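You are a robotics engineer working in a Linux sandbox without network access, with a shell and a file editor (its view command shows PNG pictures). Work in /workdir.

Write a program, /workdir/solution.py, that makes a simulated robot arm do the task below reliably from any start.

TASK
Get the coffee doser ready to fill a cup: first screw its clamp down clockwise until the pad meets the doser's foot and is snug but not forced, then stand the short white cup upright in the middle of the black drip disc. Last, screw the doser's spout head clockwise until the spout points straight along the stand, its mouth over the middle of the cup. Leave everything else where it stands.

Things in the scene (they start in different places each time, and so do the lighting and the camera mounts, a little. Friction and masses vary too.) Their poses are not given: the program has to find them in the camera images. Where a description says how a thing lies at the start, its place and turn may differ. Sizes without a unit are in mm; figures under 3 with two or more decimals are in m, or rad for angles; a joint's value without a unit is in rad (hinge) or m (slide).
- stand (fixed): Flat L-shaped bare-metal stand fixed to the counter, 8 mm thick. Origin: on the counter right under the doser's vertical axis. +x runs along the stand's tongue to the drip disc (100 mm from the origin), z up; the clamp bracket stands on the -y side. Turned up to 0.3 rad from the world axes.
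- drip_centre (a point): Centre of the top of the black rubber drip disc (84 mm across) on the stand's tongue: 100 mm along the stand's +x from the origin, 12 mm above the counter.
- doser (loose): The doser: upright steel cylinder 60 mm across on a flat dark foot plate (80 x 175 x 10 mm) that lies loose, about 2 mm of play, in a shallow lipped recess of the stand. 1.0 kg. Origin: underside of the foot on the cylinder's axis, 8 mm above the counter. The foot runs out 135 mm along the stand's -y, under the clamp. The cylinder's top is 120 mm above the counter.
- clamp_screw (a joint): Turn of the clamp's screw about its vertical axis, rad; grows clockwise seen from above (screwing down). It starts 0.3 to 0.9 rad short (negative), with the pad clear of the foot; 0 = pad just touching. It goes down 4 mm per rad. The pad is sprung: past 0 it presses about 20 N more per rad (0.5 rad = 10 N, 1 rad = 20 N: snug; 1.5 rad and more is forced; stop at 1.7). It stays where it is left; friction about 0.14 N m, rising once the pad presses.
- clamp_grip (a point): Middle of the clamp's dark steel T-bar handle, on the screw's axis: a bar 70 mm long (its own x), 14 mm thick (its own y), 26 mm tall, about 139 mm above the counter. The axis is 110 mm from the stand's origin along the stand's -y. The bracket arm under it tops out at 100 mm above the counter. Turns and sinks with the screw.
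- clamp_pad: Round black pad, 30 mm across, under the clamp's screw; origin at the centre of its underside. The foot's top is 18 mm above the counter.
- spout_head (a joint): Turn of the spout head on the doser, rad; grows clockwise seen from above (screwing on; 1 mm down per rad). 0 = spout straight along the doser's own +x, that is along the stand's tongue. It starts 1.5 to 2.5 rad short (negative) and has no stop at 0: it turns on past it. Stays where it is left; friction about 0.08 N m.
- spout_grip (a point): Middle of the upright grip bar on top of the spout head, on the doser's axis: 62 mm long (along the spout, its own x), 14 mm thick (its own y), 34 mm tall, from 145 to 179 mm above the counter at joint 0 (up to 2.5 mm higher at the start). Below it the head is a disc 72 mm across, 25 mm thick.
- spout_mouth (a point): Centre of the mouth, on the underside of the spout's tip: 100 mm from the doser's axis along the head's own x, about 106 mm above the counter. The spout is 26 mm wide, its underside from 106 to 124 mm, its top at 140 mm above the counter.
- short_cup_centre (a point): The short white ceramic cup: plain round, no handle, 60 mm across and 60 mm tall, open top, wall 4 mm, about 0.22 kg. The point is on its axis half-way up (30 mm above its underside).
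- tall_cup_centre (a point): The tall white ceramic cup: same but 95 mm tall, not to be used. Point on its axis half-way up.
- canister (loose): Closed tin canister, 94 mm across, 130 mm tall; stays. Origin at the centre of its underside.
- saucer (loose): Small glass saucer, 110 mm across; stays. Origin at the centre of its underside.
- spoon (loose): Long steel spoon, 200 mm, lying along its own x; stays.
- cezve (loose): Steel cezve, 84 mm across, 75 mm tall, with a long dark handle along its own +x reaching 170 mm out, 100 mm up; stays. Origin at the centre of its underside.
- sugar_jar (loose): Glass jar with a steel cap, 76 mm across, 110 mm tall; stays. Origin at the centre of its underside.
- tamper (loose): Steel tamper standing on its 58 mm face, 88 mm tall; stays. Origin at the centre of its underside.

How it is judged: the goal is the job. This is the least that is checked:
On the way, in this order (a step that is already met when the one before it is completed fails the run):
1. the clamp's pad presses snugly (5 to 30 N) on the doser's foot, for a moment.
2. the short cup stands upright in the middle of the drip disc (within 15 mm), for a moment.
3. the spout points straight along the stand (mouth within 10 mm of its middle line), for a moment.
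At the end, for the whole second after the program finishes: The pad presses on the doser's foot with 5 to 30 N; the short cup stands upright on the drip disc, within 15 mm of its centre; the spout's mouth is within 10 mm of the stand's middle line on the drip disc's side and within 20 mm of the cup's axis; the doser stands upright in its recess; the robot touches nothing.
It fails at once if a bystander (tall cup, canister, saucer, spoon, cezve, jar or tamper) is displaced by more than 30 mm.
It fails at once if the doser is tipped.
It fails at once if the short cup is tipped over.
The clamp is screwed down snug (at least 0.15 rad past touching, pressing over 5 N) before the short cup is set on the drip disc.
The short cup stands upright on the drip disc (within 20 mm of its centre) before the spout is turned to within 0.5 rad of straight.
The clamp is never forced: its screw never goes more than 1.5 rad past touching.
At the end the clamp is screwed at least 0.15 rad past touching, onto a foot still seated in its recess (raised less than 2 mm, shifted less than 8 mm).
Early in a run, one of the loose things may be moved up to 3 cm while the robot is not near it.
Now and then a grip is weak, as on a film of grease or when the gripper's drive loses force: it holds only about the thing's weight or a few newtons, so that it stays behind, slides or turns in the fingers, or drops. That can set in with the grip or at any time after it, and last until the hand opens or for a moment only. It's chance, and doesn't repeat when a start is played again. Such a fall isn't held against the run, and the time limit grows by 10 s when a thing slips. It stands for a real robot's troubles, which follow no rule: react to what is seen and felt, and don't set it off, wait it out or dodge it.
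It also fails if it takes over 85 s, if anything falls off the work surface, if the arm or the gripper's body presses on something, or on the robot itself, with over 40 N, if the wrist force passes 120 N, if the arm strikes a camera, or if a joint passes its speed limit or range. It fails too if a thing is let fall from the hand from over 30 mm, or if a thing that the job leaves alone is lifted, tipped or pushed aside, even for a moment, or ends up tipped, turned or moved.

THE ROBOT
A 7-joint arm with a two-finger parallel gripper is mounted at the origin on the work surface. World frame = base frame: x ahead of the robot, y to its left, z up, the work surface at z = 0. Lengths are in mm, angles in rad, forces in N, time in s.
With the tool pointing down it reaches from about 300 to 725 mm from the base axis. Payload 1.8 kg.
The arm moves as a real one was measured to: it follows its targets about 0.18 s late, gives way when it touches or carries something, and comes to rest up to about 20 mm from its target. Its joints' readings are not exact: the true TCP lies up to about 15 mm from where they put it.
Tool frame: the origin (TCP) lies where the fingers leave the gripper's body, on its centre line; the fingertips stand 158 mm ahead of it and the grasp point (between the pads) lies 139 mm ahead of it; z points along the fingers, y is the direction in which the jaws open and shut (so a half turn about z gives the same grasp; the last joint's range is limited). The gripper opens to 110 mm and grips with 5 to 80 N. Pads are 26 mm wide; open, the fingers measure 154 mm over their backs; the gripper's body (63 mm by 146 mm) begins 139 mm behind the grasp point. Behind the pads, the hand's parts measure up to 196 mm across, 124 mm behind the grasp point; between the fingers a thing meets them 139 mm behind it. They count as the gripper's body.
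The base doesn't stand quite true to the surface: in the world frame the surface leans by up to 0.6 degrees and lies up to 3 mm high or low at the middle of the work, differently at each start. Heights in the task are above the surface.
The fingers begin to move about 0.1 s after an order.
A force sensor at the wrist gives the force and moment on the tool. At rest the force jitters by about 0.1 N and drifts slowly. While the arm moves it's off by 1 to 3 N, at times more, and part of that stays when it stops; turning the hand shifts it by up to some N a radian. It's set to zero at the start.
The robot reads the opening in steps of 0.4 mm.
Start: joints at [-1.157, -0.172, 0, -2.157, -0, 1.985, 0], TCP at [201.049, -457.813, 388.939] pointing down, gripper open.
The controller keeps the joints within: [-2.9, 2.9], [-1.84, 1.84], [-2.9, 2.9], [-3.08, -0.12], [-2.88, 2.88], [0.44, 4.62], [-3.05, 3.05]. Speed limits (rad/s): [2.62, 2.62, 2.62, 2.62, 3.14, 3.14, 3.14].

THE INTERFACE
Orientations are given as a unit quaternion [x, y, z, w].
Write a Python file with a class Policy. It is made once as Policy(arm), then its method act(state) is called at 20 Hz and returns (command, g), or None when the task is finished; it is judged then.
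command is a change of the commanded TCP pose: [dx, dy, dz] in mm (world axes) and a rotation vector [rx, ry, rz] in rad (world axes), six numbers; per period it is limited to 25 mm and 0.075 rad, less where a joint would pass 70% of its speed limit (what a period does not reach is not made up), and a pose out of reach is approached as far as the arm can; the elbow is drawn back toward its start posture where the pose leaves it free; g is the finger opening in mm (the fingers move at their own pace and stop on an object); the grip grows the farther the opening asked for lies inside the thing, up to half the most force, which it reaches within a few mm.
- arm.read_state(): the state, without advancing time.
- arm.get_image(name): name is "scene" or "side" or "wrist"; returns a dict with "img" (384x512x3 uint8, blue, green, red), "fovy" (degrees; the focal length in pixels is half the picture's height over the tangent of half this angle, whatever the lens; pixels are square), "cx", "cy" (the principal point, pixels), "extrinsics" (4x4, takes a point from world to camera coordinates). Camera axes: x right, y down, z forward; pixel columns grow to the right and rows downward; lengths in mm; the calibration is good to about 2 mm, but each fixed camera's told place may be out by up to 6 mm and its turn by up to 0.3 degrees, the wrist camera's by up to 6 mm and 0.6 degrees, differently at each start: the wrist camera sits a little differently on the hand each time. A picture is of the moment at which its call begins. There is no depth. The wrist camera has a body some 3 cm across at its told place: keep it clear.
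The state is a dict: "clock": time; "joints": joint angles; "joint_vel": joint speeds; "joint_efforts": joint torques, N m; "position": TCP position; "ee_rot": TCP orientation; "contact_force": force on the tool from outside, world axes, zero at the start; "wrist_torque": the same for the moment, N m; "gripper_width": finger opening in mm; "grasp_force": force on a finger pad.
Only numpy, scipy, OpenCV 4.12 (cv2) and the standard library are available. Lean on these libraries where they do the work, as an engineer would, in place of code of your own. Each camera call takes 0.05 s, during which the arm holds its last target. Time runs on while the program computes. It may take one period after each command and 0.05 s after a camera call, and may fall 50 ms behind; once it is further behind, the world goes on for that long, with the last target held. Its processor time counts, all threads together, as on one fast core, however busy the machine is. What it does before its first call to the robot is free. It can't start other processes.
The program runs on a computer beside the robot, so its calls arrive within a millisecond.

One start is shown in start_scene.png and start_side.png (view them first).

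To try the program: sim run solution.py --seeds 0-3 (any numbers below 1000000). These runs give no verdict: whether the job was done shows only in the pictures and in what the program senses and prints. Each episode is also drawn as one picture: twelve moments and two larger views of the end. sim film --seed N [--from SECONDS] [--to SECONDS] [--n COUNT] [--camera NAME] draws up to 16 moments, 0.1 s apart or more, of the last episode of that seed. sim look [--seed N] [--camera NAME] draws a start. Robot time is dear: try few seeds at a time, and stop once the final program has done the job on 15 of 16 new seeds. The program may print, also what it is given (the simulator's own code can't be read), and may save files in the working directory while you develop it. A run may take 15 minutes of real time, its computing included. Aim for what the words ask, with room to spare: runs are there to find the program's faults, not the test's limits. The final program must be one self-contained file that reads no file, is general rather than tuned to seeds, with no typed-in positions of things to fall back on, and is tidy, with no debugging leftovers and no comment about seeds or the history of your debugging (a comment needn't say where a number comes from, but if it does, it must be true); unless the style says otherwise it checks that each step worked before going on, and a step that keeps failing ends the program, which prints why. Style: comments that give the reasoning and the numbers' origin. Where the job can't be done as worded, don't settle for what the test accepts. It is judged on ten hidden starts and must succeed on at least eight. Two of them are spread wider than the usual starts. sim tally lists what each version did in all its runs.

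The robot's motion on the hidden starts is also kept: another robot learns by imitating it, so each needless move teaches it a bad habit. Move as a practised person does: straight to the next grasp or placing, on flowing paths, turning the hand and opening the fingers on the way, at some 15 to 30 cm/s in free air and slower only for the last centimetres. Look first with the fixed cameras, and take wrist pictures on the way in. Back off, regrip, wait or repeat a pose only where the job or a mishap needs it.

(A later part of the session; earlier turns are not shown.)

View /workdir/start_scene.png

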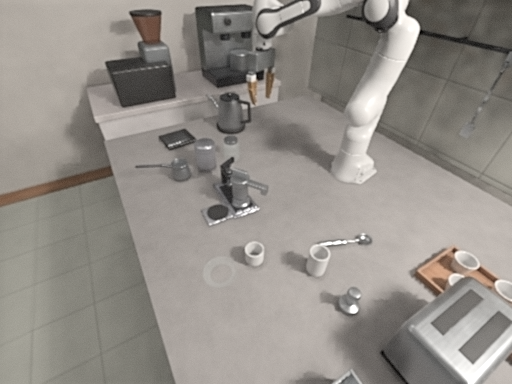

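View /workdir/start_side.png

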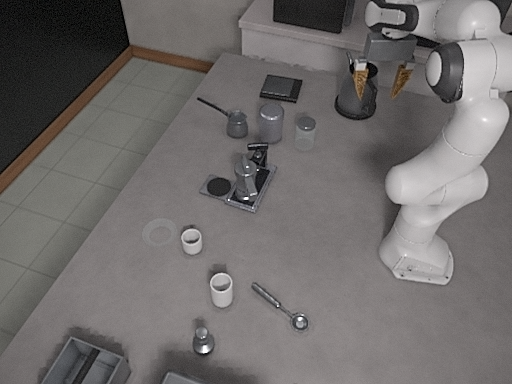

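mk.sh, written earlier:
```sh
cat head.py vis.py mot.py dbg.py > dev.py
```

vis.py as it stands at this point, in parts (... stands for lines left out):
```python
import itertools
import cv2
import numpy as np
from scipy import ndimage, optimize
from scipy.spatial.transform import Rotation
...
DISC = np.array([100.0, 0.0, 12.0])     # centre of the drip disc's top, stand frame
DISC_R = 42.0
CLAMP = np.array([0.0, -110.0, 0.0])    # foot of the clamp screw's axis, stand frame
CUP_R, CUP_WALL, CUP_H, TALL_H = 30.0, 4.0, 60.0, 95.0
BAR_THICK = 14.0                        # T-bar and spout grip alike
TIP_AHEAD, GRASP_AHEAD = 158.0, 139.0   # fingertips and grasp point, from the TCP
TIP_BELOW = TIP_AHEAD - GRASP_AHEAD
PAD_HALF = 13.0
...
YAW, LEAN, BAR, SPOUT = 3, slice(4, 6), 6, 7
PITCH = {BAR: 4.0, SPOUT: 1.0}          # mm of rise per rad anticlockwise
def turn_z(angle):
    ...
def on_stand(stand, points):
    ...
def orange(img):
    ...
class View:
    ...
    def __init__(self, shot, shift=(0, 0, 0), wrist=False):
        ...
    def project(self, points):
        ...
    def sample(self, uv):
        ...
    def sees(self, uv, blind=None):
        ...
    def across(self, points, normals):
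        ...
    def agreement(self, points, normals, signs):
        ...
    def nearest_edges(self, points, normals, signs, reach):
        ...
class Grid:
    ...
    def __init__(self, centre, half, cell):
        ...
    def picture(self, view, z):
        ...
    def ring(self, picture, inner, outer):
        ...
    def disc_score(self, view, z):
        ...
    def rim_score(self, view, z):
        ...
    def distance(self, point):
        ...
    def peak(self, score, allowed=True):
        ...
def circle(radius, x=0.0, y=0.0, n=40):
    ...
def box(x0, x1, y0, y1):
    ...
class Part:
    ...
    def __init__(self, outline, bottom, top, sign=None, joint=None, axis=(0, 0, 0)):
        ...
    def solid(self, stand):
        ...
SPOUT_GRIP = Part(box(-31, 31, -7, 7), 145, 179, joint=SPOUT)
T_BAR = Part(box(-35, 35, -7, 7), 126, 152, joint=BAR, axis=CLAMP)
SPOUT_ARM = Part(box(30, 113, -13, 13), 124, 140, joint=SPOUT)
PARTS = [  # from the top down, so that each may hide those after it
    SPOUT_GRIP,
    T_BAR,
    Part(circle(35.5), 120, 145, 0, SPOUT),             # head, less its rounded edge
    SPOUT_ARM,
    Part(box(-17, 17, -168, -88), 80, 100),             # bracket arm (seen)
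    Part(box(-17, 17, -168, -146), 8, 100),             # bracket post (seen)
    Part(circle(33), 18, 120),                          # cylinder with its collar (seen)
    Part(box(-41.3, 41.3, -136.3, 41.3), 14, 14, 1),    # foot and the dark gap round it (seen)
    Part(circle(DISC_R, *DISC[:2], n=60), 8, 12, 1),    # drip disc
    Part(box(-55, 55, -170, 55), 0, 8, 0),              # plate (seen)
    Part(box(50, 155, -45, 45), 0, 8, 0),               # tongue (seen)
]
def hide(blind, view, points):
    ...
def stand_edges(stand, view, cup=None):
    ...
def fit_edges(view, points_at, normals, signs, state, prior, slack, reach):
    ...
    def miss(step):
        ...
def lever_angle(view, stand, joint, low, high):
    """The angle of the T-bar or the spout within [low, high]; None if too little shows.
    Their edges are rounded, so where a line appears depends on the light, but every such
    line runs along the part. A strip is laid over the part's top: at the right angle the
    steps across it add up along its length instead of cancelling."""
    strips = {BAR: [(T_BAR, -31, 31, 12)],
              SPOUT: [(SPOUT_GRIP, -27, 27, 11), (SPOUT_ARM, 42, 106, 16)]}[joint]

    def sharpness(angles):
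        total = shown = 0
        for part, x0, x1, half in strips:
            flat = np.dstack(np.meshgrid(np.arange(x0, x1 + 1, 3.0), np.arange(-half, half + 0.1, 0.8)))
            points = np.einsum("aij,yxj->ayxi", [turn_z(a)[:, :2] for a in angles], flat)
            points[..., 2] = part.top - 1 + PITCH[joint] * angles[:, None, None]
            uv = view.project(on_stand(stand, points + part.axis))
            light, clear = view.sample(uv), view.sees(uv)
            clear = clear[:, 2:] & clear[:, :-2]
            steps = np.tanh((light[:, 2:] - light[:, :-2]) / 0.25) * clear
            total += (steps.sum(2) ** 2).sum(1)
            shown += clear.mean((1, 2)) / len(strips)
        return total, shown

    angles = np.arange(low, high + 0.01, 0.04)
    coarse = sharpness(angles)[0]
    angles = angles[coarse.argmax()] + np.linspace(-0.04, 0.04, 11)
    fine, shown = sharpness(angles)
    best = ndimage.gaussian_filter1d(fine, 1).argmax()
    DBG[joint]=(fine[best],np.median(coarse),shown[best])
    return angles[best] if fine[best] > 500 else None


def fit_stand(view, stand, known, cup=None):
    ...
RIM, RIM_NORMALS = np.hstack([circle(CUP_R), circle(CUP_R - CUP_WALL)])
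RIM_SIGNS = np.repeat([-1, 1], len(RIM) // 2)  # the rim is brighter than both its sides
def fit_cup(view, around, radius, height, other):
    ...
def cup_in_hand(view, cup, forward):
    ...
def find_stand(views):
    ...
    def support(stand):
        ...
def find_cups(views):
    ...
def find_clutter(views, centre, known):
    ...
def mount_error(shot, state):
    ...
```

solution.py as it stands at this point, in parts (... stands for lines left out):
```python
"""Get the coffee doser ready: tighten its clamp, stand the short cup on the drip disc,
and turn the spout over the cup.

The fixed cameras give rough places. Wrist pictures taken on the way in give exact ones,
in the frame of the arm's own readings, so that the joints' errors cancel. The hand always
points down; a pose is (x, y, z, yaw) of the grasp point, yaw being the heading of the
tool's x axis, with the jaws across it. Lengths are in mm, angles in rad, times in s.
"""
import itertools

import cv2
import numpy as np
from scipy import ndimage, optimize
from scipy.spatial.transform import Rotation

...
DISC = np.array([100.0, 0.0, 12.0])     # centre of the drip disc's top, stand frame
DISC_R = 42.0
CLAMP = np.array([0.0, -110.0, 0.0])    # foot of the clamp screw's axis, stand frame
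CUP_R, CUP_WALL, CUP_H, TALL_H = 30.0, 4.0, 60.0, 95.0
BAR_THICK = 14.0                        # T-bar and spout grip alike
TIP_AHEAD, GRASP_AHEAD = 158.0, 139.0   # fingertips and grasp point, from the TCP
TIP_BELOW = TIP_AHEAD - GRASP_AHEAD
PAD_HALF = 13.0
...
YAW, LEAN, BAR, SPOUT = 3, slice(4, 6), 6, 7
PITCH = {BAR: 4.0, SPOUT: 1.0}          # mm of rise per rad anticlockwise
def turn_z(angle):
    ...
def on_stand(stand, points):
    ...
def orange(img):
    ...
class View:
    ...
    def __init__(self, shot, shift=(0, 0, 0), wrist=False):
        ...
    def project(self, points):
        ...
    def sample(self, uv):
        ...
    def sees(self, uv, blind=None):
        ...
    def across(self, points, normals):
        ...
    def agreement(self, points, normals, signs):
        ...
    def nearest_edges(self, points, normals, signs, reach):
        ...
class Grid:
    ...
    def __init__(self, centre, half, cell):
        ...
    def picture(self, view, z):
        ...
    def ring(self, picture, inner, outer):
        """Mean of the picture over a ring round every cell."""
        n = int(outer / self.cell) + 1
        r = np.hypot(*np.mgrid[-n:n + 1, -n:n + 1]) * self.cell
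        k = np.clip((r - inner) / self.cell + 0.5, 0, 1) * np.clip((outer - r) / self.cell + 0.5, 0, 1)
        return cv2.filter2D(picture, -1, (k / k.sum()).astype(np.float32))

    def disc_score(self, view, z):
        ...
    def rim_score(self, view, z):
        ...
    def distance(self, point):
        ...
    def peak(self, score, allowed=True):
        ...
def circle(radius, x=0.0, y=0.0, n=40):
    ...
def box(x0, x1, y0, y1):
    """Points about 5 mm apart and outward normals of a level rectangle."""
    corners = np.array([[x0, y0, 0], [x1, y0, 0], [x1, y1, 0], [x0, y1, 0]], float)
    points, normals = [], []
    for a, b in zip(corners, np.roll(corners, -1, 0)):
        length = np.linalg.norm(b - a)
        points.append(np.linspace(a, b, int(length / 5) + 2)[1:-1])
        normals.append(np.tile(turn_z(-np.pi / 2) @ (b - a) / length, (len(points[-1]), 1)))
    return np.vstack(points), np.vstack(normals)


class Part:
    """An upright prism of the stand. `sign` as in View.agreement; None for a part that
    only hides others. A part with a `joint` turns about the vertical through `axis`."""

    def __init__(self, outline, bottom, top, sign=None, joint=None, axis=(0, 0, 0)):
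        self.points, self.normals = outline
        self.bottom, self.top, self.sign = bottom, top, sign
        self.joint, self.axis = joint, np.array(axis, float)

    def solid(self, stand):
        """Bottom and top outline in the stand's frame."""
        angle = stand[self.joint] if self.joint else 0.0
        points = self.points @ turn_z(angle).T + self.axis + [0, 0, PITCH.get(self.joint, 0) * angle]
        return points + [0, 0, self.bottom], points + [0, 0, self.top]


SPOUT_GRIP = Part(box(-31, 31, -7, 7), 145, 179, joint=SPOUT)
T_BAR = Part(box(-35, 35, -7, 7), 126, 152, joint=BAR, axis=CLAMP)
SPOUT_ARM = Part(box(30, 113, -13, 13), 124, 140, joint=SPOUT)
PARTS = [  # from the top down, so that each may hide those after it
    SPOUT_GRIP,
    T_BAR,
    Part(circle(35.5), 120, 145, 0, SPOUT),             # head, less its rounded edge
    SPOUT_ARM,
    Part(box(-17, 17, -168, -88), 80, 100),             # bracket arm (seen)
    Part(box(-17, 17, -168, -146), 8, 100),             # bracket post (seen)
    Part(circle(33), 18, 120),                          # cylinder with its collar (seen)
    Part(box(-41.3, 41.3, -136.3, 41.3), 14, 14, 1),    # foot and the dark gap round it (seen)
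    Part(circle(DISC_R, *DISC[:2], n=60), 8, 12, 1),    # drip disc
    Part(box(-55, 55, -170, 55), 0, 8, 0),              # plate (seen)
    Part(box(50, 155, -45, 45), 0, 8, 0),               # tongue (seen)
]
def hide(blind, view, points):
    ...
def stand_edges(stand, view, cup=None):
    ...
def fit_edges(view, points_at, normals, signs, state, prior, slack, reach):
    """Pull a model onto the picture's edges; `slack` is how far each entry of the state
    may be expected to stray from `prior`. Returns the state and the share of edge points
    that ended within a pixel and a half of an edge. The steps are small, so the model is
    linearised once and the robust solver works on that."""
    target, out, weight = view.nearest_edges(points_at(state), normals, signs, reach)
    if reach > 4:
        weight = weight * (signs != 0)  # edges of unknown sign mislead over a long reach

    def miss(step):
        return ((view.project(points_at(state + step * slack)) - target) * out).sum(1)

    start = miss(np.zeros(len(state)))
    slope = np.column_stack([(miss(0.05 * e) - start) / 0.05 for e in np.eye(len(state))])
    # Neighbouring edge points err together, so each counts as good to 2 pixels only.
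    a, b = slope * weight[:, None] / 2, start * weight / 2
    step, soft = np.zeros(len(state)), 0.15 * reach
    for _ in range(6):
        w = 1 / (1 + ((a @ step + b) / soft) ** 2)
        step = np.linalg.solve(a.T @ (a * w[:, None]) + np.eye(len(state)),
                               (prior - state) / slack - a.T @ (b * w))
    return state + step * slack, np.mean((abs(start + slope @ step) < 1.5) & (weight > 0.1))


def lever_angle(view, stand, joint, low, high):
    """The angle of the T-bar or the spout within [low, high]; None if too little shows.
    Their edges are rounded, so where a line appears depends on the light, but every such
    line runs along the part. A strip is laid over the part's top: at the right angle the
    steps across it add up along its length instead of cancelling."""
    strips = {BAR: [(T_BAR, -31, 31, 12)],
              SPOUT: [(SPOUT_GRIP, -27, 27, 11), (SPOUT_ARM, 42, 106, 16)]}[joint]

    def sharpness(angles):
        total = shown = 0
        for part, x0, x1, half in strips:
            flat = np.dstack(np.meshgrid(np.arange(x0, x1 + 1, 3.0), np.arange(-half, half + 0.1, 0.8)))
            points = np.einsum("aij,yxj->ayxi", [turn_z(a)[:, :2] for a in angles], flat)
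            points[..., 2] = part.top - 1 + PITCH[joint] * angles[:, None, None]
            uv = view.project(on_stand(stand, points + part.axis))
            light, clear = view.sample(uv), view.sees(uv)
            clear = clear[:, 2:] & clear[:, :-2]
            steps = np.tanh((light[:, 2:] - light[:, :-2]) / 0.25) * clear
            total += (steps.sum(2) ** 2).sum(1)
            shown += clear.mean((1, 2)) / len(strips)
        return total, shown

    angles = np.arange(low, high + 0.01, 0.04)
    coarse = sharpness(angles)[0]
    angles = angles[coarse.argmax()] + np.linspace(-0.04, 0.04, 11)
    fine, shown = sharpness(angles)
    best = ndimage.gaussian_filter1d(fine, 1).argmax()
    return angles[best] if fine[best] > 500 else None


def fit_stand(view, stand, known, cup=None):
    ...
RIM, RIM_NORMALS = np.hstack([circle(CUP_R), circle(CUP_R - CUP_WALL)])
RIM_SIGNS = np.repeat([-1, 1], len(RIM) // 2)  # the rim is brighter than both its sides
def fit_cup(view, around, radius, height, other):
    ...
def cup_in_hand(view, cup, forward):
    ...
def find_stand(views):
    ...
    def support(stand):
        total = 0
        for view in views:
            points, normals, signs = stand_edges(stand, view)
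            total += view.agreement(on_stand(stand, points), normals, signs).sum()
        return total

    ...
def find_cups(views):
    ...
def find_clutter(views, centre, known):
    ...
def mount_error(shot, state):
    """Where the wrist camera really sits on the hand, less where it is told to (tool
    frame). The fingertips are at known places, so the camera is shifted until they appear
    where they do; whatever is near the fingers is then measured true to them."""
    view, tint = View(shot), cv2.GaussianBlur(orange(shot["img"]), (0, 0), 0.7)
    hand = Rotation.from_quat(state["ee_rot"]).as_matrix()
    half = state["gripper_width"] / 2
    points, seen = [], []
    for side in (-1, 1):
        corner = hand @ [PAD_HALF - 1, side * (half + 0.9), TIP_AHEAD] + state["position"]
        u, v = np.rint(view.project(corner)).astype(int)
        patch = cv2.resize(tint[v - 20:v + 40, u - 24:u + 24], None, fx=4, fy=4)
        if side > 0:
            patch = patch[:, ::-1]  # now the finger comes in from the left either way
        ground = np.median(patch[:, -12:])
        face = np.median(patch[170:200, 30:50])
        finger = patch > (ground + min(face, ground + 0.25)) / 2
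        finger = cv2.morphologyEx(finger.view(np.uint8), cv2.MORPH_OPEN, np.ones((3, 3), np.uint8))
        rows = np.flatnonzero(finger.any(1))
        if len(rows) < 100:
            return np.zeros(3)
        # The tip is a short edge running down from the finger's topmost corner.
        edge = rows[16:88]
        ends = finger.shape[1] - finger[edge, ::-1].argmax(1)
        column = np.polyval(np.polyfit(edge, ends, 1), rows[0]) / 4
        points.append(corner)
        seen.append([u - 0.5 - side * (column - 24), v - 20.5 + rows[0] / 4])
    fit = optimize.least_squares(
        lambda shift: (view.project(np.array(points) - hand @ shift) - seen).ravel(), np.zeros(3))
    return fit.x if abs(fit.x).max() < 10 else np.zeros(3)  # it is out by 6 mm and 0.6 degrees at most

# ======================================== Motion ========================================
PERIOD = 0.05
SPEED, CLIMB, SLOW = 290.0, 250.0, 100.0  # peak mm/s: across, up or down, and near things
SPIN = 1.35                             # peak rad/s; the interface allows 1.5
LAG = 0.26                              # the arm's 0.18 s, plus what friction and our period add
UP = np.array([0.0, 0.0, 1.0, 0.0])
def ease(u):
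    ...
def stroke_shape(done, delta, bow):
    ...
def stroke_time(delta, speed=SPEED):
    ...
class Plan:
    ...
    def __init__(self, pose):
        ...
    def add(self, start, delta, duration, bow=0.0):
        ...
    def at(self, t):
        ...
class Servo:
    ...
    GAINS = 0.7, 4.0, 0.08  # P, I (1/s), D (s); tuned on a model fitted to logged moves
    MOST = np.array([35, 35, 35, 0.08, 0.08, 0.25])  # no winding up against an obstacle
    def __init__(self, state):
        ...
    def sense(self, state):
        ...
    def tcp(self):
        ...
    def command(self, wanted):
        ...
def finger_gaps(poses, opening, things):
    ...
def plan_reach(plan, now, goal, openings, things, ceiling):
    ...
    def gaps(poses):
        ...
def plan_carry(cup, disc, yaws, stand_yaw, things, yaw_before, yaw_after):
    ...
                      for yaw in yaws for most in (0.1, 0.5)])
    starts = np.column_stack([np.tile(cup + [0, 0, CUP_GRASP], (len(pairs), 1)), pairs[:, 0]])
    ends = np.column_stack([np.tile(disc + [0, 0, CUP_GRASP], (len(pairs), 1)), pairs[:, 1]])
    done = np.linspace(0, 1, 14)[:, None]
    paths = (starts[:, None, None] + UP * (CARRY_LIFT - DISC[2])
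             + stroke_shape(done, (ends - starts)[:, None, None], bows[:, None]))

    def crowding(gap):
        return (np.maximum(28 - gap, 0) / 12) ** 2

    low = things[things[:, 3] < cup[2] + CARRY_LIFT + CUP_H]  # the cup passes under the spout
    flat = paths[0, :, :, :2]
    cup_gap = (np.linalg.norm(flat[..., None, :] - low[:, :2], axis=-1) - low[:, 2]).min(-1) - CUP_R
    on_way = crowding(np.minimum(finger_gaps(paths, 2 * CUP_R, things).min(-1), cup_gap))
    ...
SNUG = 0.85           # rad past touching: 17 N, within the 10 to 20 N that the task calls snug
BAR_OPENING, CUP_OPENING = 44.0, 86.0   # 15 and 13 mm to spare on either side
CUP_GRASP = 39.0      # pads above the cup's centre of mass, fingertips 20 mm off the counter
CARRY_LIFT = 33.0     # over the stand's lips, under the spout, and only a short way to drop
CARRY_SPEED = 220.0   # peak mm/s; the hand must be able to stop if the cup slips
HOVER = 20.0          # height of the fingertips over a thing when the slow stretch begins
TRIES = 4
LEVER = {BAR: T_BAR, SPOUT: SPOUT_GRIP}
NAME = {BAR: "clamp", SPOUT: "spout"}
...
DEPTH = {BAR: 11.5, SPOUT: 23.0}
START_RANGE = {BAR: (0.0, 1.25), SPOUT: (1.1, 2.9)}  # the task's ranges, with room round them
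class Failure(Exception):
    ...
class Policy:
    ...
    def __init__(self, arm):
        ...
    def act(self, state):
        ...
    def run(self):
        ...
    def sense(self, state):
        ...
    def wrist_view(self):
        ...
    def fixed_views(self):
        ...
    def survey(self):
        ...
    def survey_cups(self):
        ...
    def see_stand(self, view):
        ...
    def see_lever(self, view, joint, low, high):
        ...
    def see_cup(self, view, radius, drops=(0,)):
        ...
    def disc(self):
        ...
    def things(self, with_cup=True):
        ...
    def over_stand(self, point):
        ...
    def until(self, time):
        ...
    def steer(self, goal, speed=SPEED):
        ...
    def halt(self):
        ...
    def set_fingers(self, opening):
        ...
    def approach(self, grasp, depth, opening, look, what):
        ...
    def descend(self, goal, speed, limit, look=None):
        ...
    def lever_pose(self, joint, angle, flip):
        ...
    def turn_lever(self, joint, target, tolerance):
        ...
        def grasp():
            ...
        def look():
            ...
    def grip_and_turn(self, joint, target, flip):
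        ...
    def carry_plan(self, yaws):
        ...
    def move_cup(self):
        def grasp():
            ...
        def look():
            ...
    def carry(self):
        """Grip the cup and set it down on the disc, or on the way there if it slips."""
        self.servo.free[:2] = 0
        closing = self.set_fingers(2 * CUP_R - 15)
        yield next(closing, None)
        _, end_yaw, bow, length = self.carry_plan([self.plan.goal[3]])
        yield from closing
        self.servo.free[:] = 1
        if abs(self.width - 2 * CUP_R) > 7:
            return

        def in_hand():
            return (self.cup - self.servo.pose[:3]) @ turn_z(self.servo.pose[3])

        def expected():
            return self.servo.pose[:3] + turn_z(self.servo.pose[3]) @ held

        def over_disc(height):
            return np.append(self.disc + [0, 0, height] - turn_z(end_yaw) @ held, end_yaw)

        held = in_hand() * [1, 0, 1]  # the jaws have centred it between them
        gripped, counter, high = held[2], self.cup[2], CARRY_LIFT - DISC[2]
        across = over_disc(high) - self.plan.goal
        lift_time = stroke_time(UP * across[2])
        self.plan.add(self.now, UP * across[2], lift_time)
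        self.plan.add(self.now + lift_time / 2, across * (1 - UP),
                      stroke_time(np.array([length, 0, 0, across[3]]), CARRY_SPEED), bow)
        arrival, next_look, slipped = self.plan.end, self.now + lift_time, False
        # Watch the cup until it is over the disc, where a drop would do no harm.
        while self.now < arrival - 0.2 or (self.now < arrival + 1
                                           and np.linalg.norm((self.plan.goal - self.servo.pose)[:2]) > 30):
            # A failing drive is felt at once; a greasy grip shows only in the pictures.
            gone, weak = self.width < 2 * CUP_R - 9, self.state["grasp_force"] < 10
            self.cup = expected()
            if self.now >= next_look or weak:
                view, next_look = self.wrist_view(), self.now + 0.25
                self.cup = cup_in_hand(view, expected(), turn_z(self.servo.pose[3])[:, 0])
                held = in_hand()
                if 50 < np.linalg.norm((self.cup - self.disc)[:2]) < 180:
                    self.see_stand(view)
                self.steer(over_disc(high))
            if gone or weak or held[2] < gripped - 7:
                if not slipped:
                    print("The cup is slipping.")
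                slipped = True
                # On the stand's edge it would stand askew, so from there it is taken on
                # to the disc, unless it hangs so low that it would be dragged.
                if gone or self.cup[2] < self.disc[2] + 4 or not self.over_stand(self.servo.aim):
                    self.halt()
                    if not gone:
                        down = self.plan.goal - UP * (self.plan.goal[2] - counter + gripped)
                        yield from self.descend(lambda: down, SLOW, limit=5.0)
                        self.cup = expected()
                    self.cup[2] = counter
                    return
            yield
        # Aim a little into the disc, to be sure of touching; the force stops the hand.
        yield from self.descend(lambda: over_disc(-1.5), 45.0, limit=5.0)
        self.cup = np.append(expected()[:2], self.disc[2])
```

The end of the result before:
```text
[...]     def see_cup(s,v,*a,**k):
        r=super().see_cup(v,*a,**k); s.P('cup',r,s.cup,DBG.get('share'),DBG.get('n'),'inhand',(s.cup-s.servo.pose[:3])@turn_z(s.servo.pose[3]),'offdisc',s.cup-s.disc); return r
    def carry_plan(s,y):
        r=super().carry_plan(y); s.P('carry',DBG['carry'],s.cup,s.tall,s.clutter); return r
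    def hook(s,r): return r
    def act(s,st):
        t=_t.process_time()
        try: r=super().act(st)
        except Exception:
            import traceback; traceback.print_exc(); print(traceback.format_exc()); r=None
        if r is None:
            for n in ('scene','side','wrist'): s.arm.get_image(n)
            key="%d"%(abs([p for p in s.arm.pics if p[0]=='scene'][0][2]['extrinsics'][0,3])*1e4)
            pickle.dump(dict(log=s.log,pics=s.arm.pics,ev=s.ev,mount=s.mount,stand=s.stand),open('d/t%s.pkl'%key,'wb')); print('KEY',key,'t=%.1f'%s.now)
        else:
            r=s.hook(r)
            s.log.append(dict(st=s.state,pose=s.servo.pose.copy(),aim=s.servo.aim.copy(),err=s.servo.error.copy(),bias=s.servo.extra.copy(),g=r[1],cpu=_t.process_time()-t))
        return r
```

```bash
cd /workdir && sed -n 300,355p mot.py; sim tally | tail -30
```

```text
    def see_lever(self, view, joint, low, high):
        angle = lever_angle(view, self.stand, joint, low, high)
        if angle is not None:
            self.stand[joint] = angle
            self.seen.add(joint)
        return angle is not None

    def see_cup(self, view, radius, drops=(0,)):
        """Look for the short cup near its last place, at each depth in `drops` below it."""
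        for drop in drops:
            cup = fit_cup(view, self.cup - [0, 0, drop], radius, CUP_H, self.tall)
            if cup is not None:
                self.cup = cup
                return True
        return False

    @property
    def disc(self):
        return on_stand(self.stand, DISC)

    def things(self, with_cup=True):
        """All that the hand must keep clear of, as upright cylinders for finger_gaps."""
        z = self.stand[2]
        rows = [[*self.stand[:2], 36, z, z + 148],                                          # doser
                [*on_stand(self.stand, np.array([0, -135, 0]))[:2], 36, z, z + 102]]  # bracket
        for part, radius, spots in ((T_BAR, 8, (-28, -14, 0, 14, 28)),
                                    (SPOUT_GRIP, 8, (-24, -12, 0, 12, 24)),
                                    (SPOUT_ARM, 15, (48, 66, 84, 101))):
            chain = np.outer(spots, turn_z(self.stand[part.joint])[:, 0]) + part.axis
            rows += [[x, y, radius, z + 106, z + part.top + 3] for x, y, _ in on_stand(self.stand, chain)]
        rows += [[*xy, 22, z, z + 90] for xy in self.clutter]  # taken for the tamper's handle
        if self.tall is not None:
            rows.append([*self.tall[:2], CUP_R, z, z + TALL_H])
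        if self.cup is not None and with_cup:
            rows.append([*self.cup[:2], CUP_R, self.cup[2], self.cup[2] + CUP_H])
        return np.array(rows)

    def over_stand(self, point):
        """Would a cup set down at `point` stand, even partly, on the plate or the tongue?"""
        x, y, _ = (point[:3] - self.stand[:3]) @ turn_z(self.stand[YAW])
        margin = CUP_R + 8
        return (abs(x) < 55 + margin and -170 - margin < y < 55 + margin
                or 0 < x < 155 + margin and abs(y) < 45 + margin)

    # ---- Moves ----

    def until(self, time):
        while self.now < time:
            yield

    def steer(self, goal, speed=SPEED):
        """Bend the running plan so that it ends at `goal`."""
        delta = goal - self.plan.goal
        self.plan.add(self.now, delta, stroke_time(delta, speed))

    def halt(self):
version 1, grab.py: 2 runs, on seeds 0-1; peak wrist force 0 N, highest fall 0 mm, largest shift of a thing to be left alone 0 mm
version 2, grab.py: 24 runs, on seeds 0-23; peak wrist force 0 N, highest fall 0 mm, largest shift of a thing to be left alone 0 mm
version 3, ex.py: 3 runs, on seeds 0-1,12; peak wrist force 3 N, highest fall 0 mm, largest shift of a thing to be left alone 0 mm
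version 4, dev.py: 1 runs, on seeds 0; peak wrist force 8 N, highest fall 0 mm, largest shift of a thing to be left alone 0 mm
version 5, dev.py: 1 runs, on seeds 0; peak wrist force 18 N, highest fall 0 mm, largest shift of a thing to be left alone 0 mm
version 6, pr.py: 2 runs, on seeds 2-3; peak wrist force 7 N, highest fall 0 mm, largest shift of a thing to be left alone 0 mm
version 7, dev.py: 4 runs, on seeds 1,5,10,15; peak wrist force 12 N, highest fall 0 mm, largest shift of a thing to be left alone 0 mm
version 8, devi.py: 4 runs, on seeds 3,7,13,19; peak wrist force 10 N, highest fall 21 mm, largest shift of a thing to be left alone 0 mm
version 9, devi.py: 4 runs, on seeds 8,14,16,21; peak wrist force 17 N, highest fall 9 mm, largest shift of a thing to be left alone 0 mm
version 10, dev.py: 4 runs, on seeds 8,12,22-23; peak wrist force 11 N, highest fall 1 mm, largest shift of a thing to be left alone 0 mm
The program as it stands hasn't run.
```

```bash
cd /workdir && python3 - <<'E'
def sub(f,a,b):
    s=open(f).read(); assert s.count(a)==1,(f,a,s.count(a)); open(f,'w').write(s.replace(a,b))
sub('head.py','''The fixed cameras give rough places. Wrist pictures taken on the way in give exact ones,
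in the frame of the arm's own readings, so that the joints' errors cancel. The hand always
points down; a pose is (x, y, z, yaw) of the grasp point, yaw being the heading of the
tool's x axis, with the jaws across it. Lengths are in mm, angles in rad, times in s.
"""
''','''The fixed cameras give rough places. Wrist pictures taken on the way in refine them to some
3 mm, in the frame of the arm's own readings, so that the joints' errors cancel. The hand
always points down; a pose is (x, y, z, yaw) of the grasp point, yaw being the heading of
the tool's x axis, with the jaws across it. Lengths are in mm, angles in rad, times in s.
Thresholds on picture scores, and the weights of path costs, were chosen by hand on sample
pictures and runs.
"""

''')
sub('vis.py','''        """Mean of the picture over a ring round every cell."""''','''        """Mean of the picture over a ring round every cell; a full disc if `inner` < 0."""''')
sub('vis.py','''# bracket arm (seen)''','''# bracket arm (seen, roughly)''')
sub('vis.py','''# bracket post (seen)''','''# bracket post (seen, roughly)''')
sub('vis.py','''    that ended within a pixel and a half of an edge. The steps are small, so the model is
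    linearised once and the robust solver works on that."""''','''    that ended within a pixel and a half of an edge. This runs several times within one
    control period, and the steps are small, so the model is linearised once and solved by
    a few reweighted linear fits (Cauchy weights)."""''')
sub('vis.py','''        total = shown = 0
''','''        total = 0
''')
sub('vis.py','''            shown += clear.mean((1, 2)) / len(strips)
        return total, shown
''','''        return total
''')
sub('vis.py','''    coarse = sharpness(angles)[0]
    angles = angles[coarse.argmax()] + np.linspace(-0.04, 0.04, 11)
    fine, shown = sharpness(angles)
''','''    angles = angles[sharpness(angles).argmax()] + np.linspace(-0.04, 0.04, 11)
    fine = sharpness(angles)
''')
sub('vis.py','''    DBG[joint]=(fine[best],np.median(coarse),shown[best])
''','''    DBG[joint]=(fine[best],)
    # In sample pictures a part in view scored from about 600 up, a hidden one under 450.
''')
sub('vis.py','''        corner = hand @ [PAD_HALF - 1,''','''        # The corner that shows lies about 1 mm off the pad's own (mean over sample pictures).
        corner = hand @ [PAD_HALF - 1,''')
sub('vis.py','''    return fit.x if abs(fit.x).max() < 10 else np.zeros(3)  # it is out by 6 mm and 0.6 degrees at most
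DBG={}
''','''    # The task's 6 mm and 0.6 degrees cannot add up to 10 mm here: more is a misreading.
    return fit.x if abs(fit.x).max() < 10 else np.zeros(3)
DBG={}

''')
sub('mot.py','''    def crowding(gap):
''','''    def crowding(gap):  # free beyond 28 mm; a 16 mm gap costs as much as a 200 mm detour
''')
sub('mot.py','''        closing = self.set_fingers(2 * CUP_R - 15)
        yield next(closing, None)
''','''        closing = self.set_fingers(2 * CUP_R - 15)
        yield next(closing, None)  # send the order first, and plan while the fingers close
''')
E
cat head.py vis.py mot.py | grep -v 'DBG' > solution.py; sh mk.sh; python3 -m py_compile solution.py; python3 -m pyflakes solution.py 2>&1 | head; awk 'length>110' solution.py; grep -n -B4 -A2 '= Motion' solution.py; sim run solution.py --seeds 100-103
```

```text
            if self.now > self.plan.end and abs(self.servo.pose[3] - end_yaw) < (0.02 if joint == SPOUT else 0.08):
448-    # The task's 6 mm and 0.6 degrees cannot add up to 10 mm here: more is a misreading.
449-    return fit.x if abs(fit.x).max() < 10 else np.zeros(3)
450-
451-
452:# ======================================== Motion ========================================
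453-
454-PERIOD = 0.05
seed 100: ran (22.55 s)
  peaks (forces smoothed over 0.04 s; joint_speed as a share of its limit): {'wrist_N': 8.89, 'joint_speed': 0.44}
  printed:
    Done: clamp snug, cup on the drip disc, spout over the cup.
seed 101: ran (20.0 s)
  peaks (forces smoothed over 0.04 s; joint_speed as a share of its limit): {'wrist_N': 10.64, 'joint_speed': 0.45}
  printed:
    Done: clamp snug, cup on the drip disc, spout over the cup.
seed 102: ran (21.66 s, 0.06 s of it while the program computed)
  peaks (forces smoothed over 0.04 s; joint_speed as a share of its limit): {'wrist_N': 9.14, 'joint_speed': 0.43}
  printed:
    The cup is slipping.
    The cup stands 206 mm from the middle of the disc; gripping it again.
    Done: clamp snug, cup on the drip disc, spout over the cup.
seed 103: ran (22.7 s)
  peaks (forces smoothed over 0.04 s; joint_speed as a share of its limit): {'wrist_N': 12.38, 'joint_speed': 0.46}
  printed:
    Done: clamp snug, cup on the drip disc, spout over the cup.
seed 100 drawn, picture: /workdir/pics/film_53_100.png
seed 101 drawn, picture: /workdir/pics/film_53_101.png
seed 102 drawn, picture: /workdir/pics/film_53_102.png
seed 103 drawn, picture: /workdir/pics/film_53_103.png
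4 run
```

View /workdir/pics/film_53_100.png

View /workdir/pics/film_53_102.png

View /workdir/pics/film_53_101.png

View /workdir/pics/film_53_103.png

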